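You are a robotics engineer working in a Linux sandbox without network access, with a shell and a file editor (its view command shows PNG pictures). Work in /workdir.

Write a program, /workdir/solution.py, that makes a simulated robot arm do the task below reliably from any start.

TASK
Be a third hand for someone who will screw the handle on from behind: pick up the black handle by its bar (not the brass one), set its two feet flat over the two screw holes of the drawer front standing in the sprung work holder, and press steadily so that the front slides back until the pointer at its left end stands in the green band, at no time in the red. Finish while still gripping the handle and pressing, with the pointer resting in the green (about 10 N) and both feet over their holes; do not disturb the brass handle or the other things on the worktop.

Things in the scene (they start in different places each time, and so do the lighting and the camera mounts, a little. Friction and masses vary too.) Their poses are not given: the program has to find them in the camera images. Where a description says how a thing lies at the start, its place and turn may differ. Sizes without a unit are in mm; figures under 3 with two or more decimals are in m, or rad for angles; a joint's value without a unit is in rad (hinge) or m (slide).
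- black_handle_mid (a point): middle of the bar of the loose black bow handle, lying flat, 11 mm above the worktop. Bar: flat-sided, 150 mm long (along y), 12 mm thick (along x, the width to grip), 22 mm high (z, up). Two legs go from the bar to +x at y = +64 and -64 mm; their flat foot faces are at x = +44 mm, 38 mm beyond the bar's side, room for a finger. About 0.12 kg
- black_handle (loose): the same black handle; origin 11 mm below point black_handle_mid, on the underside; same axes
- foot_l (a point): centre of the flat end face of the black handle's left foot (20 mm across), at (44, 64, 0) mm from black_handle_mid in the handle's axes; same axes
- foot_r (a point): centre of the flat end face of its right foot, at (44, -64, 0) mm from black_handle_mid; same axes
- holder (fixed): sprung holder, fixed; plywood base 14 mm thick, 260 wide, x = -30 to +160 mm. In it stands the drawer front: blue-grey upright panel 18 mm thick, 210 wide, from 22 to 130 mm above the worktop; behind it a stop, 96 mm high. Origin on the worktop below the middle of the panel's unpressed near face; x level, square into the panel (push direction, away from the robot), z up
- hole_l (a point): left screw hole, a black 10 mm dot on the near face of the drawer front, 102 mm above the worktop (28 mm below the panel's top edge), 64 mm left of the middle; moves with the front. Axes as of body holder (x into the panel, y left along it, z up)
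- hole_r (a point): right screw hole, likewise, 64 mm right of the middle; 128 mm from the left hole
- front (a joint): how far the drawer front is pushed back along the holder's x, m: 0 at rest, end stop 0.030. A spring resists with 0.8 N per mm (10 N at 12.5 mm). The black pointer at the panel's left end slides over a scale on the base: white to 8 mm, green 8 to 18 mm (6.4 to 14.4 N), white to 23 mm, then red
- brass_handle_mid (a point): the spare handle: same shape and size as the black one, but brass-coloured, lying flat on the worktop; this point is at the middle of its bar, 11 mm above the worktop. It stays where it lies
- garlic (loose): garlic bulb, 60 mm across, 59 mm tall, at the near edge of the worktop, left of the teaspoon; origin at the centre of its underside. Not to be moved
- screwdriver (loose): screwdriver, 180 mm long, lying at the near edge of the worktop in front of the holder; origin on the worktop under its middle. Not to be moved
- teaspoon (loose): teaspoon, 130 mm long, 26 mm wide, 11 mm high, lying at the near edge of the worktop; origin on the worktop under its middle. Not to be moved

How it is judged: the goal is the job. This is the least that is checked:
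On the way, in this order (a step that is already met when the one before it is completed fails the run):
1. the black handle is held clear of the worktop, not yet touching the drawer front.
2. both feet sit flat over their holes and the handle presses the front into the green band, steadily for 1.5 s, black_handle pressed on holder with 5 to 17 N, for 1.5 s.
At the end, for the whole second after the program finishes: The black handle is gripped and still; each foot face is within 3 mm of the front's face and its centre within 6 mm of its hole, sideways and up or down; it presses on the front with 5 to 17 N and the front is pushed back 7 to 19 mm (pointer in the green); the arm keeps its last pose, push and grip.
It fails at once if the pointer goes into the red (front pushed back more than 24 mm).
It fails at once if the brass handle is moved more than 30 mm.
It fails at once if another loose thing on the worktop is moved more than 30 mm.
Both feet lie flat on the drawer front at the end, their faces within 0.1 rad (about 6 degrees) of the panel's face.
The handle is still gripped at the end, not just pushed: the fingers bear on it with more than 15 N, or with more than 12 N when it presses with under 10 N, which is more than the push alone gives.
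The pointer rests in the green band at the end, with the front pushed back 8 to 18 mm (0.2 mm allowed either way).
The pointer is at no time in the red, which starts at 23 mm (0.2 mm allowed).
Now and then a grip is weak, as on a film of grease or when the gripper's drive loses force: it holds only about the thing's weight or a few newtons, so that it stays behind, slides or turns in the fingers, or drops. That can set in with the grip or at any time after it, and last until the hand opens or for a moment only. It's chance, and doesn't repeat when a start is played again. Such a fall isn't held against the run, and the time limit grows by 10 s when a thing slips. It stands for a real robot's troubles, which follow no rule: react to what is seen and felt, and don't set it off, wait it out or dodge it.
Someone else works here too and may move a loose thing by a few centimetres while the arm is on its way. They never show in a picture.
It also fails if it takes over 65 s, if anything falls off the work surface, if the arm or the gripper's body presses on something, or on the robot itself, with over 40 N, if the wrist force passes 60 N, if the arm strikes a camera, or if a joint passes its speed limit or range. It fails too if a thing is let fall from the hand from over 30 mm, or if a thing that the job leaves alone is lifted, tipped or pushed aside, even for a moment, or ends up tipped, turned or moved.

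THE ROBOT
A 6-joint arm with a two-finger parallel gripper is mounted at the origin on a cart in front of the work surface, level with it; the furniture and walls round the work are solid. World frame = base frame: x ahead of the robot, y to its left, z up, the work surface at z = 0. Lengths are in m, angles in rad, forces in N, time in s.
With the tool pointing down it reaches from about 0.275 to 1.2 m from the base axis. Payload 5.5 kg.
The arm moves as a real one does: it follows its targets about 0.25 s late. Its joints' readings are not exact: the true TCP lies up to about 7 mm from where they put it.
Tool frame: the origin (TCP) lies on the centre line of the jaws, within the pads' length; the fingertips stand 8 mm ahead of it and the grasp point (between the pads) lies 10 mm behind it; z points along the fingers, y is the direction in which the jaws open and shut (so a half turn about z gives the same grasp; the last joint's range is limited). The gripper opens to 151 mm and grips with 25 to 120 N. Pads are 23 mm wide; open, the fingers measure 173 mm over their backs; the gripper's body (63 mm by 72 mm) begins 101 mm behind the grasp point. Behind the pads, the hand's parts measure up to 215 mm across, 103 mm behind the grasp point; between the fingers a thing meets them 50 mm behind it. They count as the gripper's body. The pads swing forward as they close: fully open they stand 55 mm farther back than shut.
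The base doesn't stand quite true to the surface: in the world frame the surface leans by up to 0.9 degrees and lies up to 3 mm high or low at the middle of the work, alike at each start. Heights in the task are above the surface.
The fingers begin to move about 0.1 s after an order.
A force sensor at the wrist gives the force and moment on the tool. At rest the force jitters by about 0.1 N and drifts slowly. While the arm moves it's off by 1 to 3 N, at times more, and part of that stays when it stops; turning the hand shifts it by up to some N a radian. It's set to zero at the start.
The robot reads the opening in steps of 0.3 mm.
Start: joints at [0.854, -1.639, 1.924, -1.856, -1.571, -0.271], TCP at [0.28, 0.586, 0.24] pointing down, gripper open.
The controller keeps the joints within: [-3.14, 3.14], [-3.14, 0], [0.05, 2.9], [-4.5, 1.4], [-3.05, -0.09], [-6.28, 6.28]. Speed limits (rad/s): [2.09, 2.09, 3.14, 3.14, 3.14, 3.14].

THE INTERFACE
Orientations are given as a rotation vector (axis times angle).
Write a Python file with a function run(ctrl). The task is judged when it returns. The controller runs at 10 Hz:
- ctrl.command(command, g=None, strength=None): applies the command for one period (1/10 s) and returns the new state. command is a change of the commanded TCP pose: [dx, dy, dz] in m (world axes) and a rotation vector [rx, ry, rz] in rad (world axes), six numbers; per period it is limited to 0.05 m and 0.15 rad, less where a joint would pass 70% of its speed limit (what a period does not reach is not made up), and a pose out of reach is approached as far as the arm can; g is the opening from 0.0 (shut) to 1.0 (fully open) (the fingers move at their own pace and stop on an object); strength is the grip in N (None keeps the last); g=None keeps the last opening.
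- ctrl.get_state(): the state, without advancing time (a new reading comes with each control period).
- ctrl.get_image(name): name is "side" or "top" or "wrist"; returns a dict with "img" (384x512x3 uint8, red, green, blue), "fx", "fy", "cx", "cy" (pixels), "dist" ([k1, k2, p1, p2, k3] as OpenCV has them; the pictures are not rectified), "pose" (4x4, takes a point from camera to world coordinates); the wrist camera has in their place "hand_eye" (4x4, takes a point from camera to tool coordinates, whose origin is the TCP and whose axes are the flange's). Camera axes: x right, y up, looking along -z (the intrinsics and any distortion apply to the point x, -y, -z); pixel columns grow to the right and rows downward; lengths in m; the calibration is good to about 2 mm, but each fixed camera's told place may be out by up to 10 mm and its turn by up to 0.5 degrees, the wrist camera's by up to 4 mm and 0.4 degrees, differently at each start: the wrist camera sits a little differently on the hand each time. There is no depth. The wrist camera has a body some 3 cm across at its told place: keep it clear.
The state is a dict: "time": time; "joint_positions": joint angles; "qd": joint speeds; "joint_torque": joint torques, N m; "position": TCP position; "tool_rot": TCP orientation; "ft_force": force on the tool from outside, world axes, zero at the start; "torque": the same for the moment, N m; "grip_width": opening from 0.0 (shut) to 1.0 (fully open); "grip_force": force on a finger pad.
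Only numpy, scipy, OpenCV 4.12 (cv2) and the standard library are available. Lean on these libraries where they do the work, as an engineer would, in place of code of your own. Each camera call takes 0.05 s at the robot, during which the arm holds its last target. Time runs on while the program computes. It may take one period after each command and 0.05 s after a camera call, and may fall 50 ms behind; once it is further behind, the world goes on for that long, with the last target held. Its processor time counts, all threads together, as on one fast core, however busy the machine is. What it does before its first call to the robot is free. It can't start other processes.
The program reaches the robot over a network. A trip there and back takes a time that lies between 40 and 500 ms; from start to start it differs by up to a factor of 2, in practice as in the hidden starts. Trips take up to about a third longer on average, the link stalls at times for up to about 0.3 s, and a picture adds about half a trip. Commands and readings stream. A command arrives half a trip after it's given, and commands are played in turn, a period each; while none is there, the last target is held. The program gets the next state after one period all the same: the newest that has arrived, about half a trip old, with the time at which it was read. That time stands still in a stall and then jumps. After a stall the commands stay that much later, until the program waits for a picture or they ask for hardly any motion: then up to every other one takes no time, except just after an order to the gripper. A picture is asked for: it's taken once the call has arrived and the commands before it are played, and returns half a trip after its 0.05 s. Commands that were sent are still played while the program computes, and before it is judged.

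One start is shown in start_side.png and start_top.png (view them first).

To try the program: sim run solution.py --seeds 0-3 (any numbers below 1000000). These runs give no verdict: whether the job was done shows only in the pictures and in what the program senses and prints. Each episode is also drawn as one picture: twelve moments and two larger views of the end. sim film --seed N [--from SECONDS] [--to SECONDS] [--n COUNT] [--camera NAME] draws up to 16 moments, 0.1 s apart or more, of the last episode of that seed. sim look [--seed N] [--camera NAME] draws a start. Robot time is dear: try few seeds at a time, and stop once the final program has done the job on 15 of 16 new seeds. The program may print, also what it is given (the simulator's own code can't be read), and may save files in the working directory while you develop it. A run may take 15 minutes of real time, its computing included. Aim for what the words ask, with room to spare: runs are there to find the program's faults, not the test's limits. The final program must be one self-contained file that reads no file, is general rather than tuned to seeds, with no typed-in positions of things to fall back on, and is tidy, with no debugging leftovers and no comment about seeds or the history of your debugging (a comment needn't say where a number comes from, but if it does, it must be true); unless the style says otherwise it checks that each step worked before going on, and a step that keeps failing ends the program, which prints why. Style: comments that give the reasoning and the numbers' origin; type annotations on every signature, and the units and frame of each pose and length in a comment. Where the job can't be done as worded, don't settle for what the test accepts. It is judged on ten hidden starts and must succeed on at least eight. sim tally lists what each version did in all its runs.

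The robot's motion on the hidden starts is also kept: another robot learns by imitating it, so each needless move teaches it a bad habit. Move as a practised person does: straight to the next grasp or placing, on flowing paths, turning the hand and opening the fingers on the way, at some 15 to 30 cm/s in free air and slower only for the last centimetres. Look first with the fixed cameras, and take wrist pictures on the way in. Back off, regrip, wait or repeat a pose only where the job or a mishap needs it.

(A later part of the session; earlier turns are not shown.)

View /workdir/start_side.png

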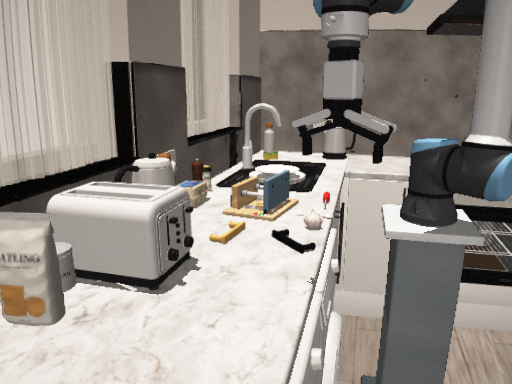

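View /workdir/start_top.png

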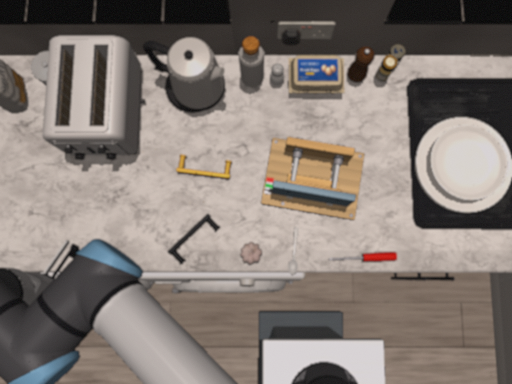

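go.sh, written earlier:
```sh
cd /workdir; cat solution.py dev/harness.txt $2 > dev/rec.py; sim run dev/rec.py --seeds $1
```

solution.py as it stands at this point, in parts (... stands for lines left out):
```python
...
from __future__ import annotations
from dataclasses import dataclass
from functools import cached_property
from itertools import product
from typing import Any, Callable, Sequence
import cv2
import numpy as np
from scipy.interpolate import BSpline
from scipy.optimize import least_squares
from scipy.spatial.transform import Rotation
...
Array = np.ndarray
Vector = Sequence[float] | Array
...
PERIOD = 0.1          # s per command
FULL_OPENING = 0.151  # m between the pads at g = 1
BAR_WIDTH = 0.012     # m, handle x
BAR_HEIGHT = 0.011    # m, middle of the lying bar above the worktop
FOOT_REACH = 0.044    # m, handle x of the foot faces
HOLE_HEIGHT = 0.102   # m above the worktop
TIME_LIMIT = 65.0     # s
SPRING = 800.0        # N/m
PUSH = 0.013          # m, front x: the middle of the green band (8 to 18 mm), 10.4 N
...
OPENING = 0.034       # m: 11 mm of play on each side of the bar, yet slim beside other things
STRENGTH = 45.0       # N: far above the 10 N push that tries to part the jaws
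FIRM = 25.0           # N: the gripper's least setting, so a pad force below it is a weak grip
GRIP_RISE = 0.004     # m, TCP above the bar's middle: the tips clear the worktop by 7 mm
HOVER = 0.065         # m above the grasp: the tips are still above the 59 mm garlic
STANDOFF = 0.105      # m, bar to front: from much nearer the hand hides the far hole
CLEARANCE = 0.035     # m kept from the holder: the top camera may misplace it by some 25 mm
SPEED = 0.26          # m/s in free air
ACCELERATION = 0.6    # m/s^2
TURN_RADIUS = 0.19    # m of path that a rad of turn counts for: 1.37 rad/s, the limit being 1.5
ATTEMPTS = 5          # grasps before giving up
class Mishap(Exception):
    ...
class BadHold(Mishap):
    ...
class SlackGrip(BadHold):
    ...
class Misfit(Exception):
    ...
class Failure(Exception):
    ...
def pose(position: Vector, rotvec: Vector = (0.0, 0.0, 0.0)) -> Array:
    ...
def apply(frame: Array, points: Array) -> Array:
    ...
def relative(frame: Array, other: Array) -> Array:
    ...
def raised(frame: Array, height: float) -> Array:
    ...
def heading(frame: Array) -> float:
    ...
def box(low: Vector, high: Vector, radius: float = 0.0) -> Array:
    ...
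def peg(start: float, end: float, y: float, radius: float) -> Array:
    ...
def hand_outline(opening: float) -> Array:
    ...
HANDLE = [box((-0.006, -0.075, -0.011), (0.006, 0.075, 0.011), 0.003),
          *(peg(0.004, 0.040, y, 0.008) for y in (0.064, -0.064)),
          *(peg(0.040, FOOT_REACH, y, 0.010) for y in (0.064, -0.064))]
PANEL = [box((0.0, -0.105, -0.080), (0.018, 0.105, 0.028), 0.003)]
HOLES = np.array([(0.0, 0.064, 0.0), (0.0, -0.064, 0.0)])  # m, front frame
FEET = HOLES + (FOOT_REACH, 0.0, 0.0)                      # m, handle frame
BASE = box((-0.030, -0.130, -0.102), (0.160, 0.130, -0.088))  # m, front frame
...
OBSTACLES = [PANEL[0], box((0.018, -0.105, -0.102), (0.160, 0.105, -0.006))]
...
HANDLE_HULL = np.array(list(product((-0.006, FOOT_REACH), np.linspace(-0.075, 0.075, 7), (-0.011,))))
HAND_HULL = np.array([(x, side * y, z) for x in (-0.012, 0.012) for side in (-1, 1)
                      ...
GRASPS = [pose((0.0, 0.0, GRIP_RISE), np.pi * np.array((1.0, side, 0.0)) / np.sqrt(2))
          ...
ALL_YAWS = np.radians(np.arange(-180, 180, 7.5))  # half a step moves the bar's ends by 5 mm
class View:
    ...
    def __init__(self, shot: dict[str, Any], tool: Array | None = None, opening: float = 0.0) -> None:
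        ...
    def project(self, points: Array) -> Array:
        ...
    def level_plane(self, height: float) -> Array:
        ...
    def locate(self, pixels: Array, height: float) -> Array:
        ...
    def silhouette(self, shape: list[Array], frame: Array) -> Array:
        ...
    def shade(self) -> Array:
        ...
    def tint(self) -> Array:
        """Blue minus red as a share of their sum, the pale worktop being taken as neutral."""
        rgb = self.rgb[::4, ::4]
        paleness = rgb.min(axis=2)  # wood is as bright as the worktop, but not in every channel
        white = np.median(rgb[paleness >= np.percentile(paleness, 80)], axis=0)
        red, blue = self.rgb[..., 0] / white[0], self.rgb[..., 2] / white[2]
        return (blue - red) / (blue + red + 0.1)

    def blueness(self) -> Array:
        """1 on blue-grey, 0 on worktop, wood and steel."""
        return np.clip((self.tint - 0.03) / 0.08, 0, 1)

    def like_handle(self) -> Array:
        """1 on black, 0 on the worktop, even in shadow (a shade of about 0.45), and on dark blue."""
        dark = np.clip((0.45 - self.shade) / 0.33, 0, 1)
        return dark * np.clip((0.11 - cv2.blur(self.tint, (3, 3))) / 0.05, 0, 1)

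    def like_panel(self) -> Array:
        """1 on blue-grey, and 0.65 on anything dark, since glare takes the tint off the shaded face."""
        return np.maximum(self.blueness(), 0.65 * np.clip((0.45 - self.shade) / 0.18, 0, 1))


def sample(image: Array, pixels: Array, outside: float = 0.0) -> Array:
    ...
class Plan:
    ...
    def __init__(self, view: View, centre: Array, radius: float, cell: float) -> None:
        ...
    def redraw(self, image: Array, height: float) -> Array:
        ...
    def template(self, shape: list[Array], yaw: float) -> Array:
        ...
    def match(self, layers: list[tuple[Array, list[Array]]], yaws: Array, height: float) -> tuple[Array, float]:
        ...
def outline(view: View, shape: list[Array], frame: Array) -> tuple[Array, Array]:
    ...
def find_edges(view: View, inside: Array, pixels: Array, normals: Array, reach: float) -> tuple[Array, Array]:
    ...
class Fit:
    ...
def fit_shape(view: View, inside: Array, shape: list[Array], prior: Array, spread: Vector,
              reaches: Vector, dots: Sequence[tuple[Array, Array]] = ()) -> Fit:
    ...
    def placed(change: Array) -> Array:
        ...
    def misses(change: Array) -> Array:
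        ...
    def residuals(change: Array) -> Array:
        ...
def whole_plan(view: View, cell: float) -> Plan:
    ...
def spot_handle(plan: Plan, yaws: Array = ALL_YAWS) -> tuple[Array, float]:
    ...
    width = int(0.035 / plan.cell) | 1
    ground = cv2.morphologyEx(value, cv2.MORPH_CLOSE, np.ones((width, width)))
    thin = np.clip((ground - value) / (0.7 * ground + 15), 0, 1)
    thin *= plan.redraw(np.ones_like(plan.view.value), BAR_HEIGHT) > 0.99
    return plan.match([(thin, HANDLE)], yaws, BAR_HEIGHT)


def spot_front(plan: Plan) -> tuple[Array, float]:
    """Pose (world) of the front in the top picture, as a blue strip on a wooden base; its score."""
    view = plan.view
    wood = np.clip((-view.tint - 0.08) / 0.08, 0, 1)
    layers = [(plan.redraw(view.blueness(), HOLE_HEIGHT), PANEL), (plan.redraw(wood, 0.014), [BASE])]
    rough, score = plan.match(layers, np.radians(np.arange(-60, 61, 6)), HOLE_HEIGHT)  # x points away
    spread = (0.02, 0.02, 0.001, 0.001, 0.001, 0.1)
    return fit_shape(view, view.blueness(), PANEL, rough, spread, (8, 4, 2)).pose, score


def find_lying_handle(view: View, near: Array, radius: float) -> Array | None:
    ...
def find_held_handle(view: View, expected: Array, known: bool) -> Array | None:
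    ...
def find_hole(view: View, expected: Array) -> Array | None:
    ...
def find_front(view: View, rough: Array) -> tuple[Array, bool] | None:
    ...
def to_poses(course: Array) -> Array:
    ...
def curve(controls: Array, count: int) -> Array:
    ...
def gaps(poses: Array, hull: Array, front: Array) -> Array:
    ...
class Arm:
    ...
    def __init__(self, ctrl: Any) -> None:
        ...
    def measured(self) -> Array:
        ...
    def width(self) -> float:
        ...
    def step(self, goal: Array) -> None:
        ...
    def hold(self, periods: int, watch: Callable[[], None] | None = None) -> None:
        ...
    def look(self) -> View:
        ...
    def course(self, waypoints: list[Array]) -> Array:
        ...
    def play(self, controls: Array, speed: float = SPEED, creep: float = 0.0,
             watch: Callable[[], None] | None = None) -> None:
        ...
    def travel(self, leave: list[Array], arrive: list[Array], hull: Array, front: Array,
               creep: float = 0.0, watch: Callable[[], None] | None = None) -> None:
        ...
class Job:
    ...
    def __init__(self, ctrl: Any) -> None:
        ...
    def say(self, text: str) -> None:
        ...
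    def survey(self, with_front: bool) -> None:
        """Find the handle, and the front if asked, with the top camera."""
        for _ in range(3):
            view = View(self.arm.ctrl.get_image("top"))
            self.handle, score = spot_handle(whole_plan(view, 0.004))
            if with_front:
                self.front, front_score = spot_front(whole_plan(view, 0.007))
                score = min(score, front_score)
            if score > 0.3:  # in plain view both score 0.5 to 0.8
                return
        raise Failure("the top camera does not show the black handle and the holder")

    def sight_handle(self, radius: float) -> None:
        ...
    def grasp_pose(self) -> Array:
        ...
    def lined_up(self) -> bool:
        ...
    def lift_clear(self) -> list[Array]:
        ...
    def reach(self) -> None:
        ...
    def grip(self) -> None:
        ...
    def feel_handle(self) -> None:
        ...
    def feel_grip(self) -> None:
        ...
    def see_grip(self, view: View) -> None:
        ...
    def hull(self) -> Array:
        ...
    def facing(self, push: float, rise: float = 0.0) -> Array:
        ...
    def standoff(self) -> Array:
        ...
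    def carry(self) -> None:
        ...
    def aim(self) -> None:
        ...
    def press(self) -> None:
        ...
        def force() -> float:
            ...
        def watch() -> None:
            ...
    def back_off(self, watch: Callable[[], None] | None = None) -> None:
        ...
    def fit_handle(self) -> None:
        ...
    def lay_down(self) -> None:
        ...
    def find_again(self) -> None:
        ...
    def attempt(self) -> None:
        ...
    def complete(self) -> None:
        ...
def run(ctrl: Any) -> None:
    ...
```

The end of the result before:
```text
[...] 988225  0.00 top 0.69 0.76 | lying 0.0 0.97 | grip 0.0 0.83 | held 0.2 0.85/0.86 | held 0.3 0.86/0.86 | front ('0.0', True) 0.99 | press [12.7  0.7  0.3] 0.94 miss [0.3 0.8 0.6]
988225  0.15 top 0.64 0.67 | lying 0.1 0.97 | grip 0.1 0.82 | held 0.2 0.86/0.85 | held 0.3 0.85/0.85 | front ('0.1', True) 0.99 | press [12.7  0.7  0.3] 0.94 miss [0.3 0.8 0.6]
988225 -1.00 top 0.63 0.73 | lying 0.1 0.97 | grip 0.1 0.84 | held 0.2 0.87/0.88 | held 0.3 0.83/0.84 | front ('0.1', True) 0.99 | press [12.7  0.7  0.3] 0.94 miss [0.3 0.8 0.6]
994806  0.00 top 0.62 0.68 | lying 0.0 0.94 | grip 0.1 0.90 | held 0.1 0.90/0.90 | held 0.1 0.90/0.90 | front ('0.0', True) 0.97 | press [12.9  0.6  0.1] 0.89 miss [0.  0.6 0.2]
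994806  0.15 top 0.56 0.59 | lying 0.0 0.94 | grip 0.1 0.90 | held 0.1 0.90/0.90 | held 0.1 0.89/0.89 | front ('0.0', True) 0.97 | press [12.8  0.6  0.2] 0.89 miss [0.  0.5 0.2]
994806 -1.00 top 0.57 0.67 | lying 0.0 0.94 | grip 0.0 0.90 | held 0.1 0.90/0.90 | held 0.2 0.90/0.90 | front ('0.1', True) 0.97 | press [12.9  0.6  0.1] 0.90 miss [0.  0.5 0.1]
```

```bash
cd /workdir/dev; cat > t8.py <<'E'
import sys,pickle,time,glob; sys.path.insert(0,'..')
from solution import *
def dev(a,b,P): return np.linalg.norm(apply(a,P)-apply(b,P),axis=1).max()*1000
ims=[]
P=[pose((0,0,.004)),pose((0,0,.009)),pose((0,.004,0)),pose((0,.015,0))]+[pose((0,0,0),(np.radians(a),0,0)) for a in (4,-4,10,-10,25)]
print([round(dev(p,np.eye(4),FEET)) for p in P])
for t in [x[5:11] for x in sorted(glob.glob('logs/*'))]:
    L=pickle.load(open(f'logs/{t}.pkl','rb')); C={}
    for e in L:
        if e[0]=='img': im=e
        if e[0]=='call': C.setdefault(e[1],[]).append((im[2],)+e[2:])
    if 'find_front' not in C: continue
    H=C['find_held_handle']; o=[]
    for sh,T,a,r in H[1:3]:
        v=View(sh,T,.012); g=H[0][3]
        for p in P:
            q=find_held_handle(v,g@p,True); o.append('  --' if q is None else '%4.1f'%dev(q,g@p,FEET))
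        o.append('|')
    print(t,*o)
    if t in('113284','444936','403778'):
        v=View(L[0][2]); ims.append(np.hstack([v.rgb[:,:,::-1],cv2.cvtColor(np.clip(v.tint*500+128,0,255),8),255*np.dstack([v.blueness(),0*v.tint,np.clip((-v.tint-.08)/.08,0,1)])]))
cv2.imwrite('../m.png',np.uint8(np.vstack(ims)))
E
python3 t8.py
```

View /workdir/m.png

```text
[4, 9, 4, 15, 4, 4, 11, 11, 28]
023489  4.0  9.0  4.1 15.1  4.4  4.4 10.9 10.8 27.3 |  3.7  8.8  4.1 15.1  4.8  4.6 10.9 11.0 26.7 |
113284  4.6  9.6  4.1 12.4  4.9  4.6 11.4 11.1 27.4 |  4.6  9.5  4.1  7.5  4.9  4.6 11.4 11.2 27.5 |
168080  4.2  9.3  4.0 13.6  4.4  4.7 10.9 11.4 26.9 |  4.0  9.0  4.1  8.2  4.4  5.1 11.1 11.6 25.9 |
170880  4.1  9.1  4.1   --  4.2  4.7 10.9 11.4 27.4 |  3.6  8.5  4.2   --  4.8  4.9 11.2 11.6 27.3 |
176343  4.4  9.3  4.2   --  4.4  4.7 11.1 11.2 27.7 |  4.6  9.5  4.2   --  4.5  4.9 11.1 11.3 27.7 |
187943  4.7  9.7  4.1 14.0  5.1  4.7 11.5 11.3 27.7 |  4.8  9.7  4.1 14.1  5.1  4.7 11.6 11.3 27.7 |
367386  4.1  9.1  3.9  8.8  4.6  0.4 11.2 10.5 27.1 |  0.3  0.7 14.0 14.5  0.4  0.3  8.8 10.4 14.0 |
403778  4.9  9.8  4.2   --  5.3  4.9 11.9 11.4 28.1 |  4.0  9.0  4.0   --  4.8  4.5 11.1 11.1 27.4 |
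444936  4.5  9.4  4.0   --  4.4  4.8 11.1 11.2 27.7 |  4.0  9.0  4.2 14.4  5.1  4.4 11.6 11.3 27.6 |
459742  4.3  9.2  4.2   --  4.4  4.6 11.1 11.2 27.6 |  3.8  8.8  4.0   --  4.4  4.7 10.9 11.4 27.5 |
643720  4.7  9.6  4.2 17.4  4.5  4.9 11.2 11.3 27.7 |  3.9  8.8  4.0   --  4.4  4.7 10.9 11.4 27.4 |
708317  4.1  9.1  4.0 15.0  4.4  4.5 10.9 11.1 27.1 |  5.4 10.5  4.7 14.5  4.6  5.9 11.0 12.5 27.3 |
724949  4.8  9.8  4.2 16.3  5.2  4.7 11.7 11.3 27.8 |  4.1  9.1  4.2 15.2  4.6  4.3 11.2 10.9 27.0 |
807252  4.1  9.1  4.3 14.1  4.2  4.8 10.9 11.4 27.4 |  3.7  8.7  4.2 14.8  5.0  4.8 11.4 11.5 27.4 |
907801  4.6  9.5  4.1   --  4.5  4.9 11.2 11.4 27.7 |  3.9  8.8  4.0 15.0  4.5  4.7 11.0 11.3 27.6 |
988225  4.4  9.4  4.1   --  4.6  4.6 11.3 11.1 27.8 |  4.4  9.4  4.0   --  4.5  4.7 11.2 11.1 27.7 |
994806  4.1  9.2  4.1 15.0  4.3  4.5 10.8 10.9 26.9 |  3.9  8.9  4.1   --  4.5  5.1 11.1 11.7 26.2 |
```

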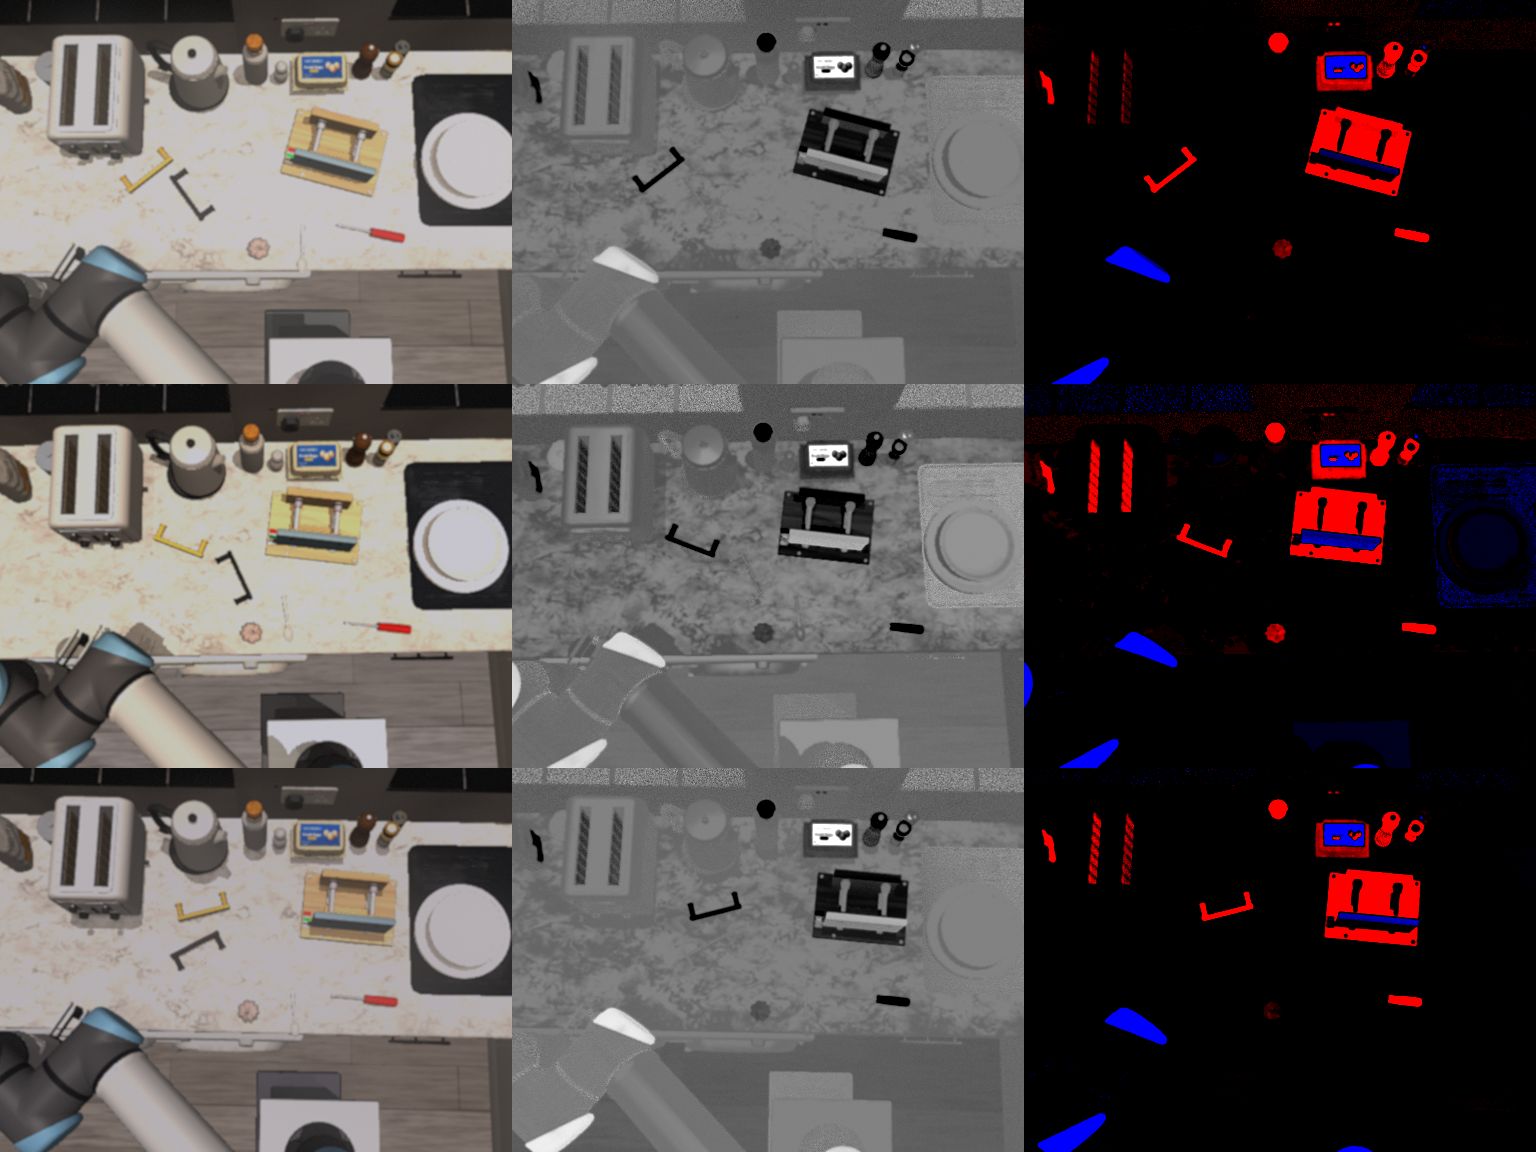

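```bash
cd /workdir; python3 - <<'E'
s=open('solution.py').read()
def rep(a,b,n=1):
    global s
    assert s.count(a)>=1,a
    s=s.replace(a,b)
a=s.index('    def blueness(self)'); b=s.index('    def like_handle')
s=s[:a]+s[b:]
rep('''        return np.maximum(self.blueness(), 0.65 * np.clip((0.45 - self.shade) / 0.18, 0, 1))''','''        blue, dark = np.clip((self.tint - 0.03) / 0.08, 0, 1), np.clip((0.45 - self.shade) / 0.18, 0, 1)
        return np.maximum(blue, 0.65 * dark)''')
rep('''    wood = np.clip((-view.tint - 0.08) / 0.08, 0, 1)
''','''    # From above, the tint of the wood is below -0.16 and that of the panel 0.05 or more.
    wood, blue = np.clip((-view.tint - 0.08) / 0.08, 0, 1), np.clip((view.tint + 0.01) / 0.06, 0, 1)
''')
rep("view.blueness()","blue")
open('solution.py','w').write(s)
E
cd dev; cat > t9.py <<'E'
import sys,pickle,glob; sys.path.insert(0,'..')
from solution import *
for f in sorted(glob.glob('logs/*')):
    L=pickle.load(open(f,'rb')); r=[e[4] for e in L if e[0]=='call' and e[1]=='spot_front'][0]
    F,s=spot_front(whole_plan(View(L[0][2]),.007)); print(f,round(r[1],2),round(s,2),np.round((F-r[0])[:2,3]*1000,1),round(np.degrees(heading(F)-heading(r[0])),1))
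E
python3 t9.py
for m in A:1 B:14 C:27; do cat > inj_${m%:*}.txt <<E

_run2 = run
def run(ctrl):
    st={'n':-1}
    class C:
        get_state=staticmethod(ctrl.get_state); get_image=staticmethod(ctrl.get_image)
        def command(s,c,g=None,strength=None):
            if st['n']<0 and g==0 and c[2]>.002: st['n']=0
            if st['n']>=0: st['n']+=1
            if ${m#*:}<=st['n']<${m#*:}+4 and g==0: g=.12
            return ctrl.command(c,g=g,strength=strength)
    _run2(C())
E
done
bash go.sh 15 dev/inj_A.txt;  bash go.sh 16 dev/inj_B.txt
```

```text
logs/023489.pkl 0.78 0.77 [-0.1 -0.7] -0.1
logs/113284.pkl 0.42 0.64 [0.8 0.7] 0.2
logs/168080.pkl 0.78 0.77 [-0. -0.] -0.2
logs/170880.pkl 0.77 0.77 [-0.   0.6] -0.1
logs/176343.pkl 0.78 0.77 [0. 0.] -0.2
logs/187943.pkl 0.76 0.78 [ 0.  -0.6] -0.1
logs/275975.pkl 0.8 0.81 [-0.1 -0.2] -0.1
logs/343836.pkl 0.79 0.77 [ 0.3 -1.1] -0.0
logs/367386.pkl 0.67 0.79 [ 0.1 -0.4] -0.2
logs/403778.pkl 0.59 0.78 [ 0.1 -0.6] -0.2
logs/417511.pkl 0.8 0.78 [-0.3 -0.4] -0.1
logs/444936.pkl 0.53 0.68 [ 0.9 -0.1] 0.3
logs/459742.pkl 0.79 0.77 [-0.1  0.1] -0.1
logs/643720.pkl 0.79 0.78 [-0.3 -0.5] -0.1
logs/708317.pkl 0.63 0.79 [ 0.2 -0.1] -0.3
logs/724949.pkl 0.8 0.81 [-0.1 -0.1] -0.1
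logs/807252.pkl 0.8 0.8 [-0.1 -0. ] -0.0
logs/907801.pkl 0.76 0.77 [ 0.2 -0.9] -0.0
logs/988225.pkl 0.76 0.76 [0.1 0.1] -0.3
logs/994806.pkl 0.68 0.75 [ 0.2 -0.5] -0.1
seed 15: ran (14.65 s, 0.48 s of it while the program computed)
  peaks (forces smoothed over 0.04 s; joint_speed as a share of its limit): {'wrist_N': 18.65, 'joint_speed': 0.32}
  printed:
    log 335752
        0.5 spot_handle [522.2, 387.9, 11.0, 0.0, 0.0, -52.5] 0.58
        0.6 spot_front [587.3, -2.3, 102.0, 0.0, -0.0, -15.5] 0.64
        2.8 find_lying_handle [524.9, 384.7, 16.9, -0.5, 0.2, -54.2]
        4.3 find_held_handle [0.6, -3.8, 4.4, 179.6, 0.0, 90.1]
      4.9 s  the grip has lost its force: laying it down
      5.0 s  the handle has slipped out of the fingers
        5.6 find_lying_handle [522.3, 387.1, 18.9, -0.4, 0.6, -54.4]
        7.4 find_held_handle [1.1, -3.7, 6.2, 179.2, 0.1, 90.1]
        9.9 find_held_handle [1.1, -3.8, 6.4, 179.2, 0.1, 90.1]
        10.0 find_front [586.4, -9.4, 109.5, -0.5, 0.3, -15.8] 1
        13.3 find_held_handle [1.1, -3.9, 6.3, 179.2, 0.1, 90.1]
     13.3 s  front back 13.0 mm with 9.5 N, feet off by [0.2 0.8 0.2] mm
     13.3 s  done: the handle is held on the holes with the pointer in the green
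seed 15 drawn, picture: /workdir/pics/film_22_15.png
1 run
seed 16: stopped at 7.77 s: the arm or the gripper's body pressed on something with over 40 N (gripper body on front_c0) (7.77 s, 0.54 s of it while the program computed)
  peaks (forces smoothed over 0.04 s; joint_speed as a share of its limit): {'wrist_N': 45.32, 'joint_speed': 0.49}; upsets: ['black_handle was moved 20 mm at 1.4 s']
  printed:
    log 962068
        0.5 spot_handle [489.5, 422.6, 11.0, 0.0, 0.0, -97.5] 0.74
        0.6 spot_front [565.6, -3.3, 101.9, 0.0, -0.0, -5.1] 0.78
        2.5 find_lying_handle [515.8, 427.2, 18.3, -0.4, 0.5, -98.7]
        4.1 find_held_handle [0.3, -0.5, 5.6, 179.7, 0.1, 90.0]
      6.0 s  the grip has lost its force: laying it down
      6.1 s  the handle has slipped out of the fingers
        6.8 find_lying_handle [546.4, 131.5, 5.9, 12.5, -10.2, 130.7]
seed 16 drawn, picture: /workdir/pics/film_23_16.png
1 run
```

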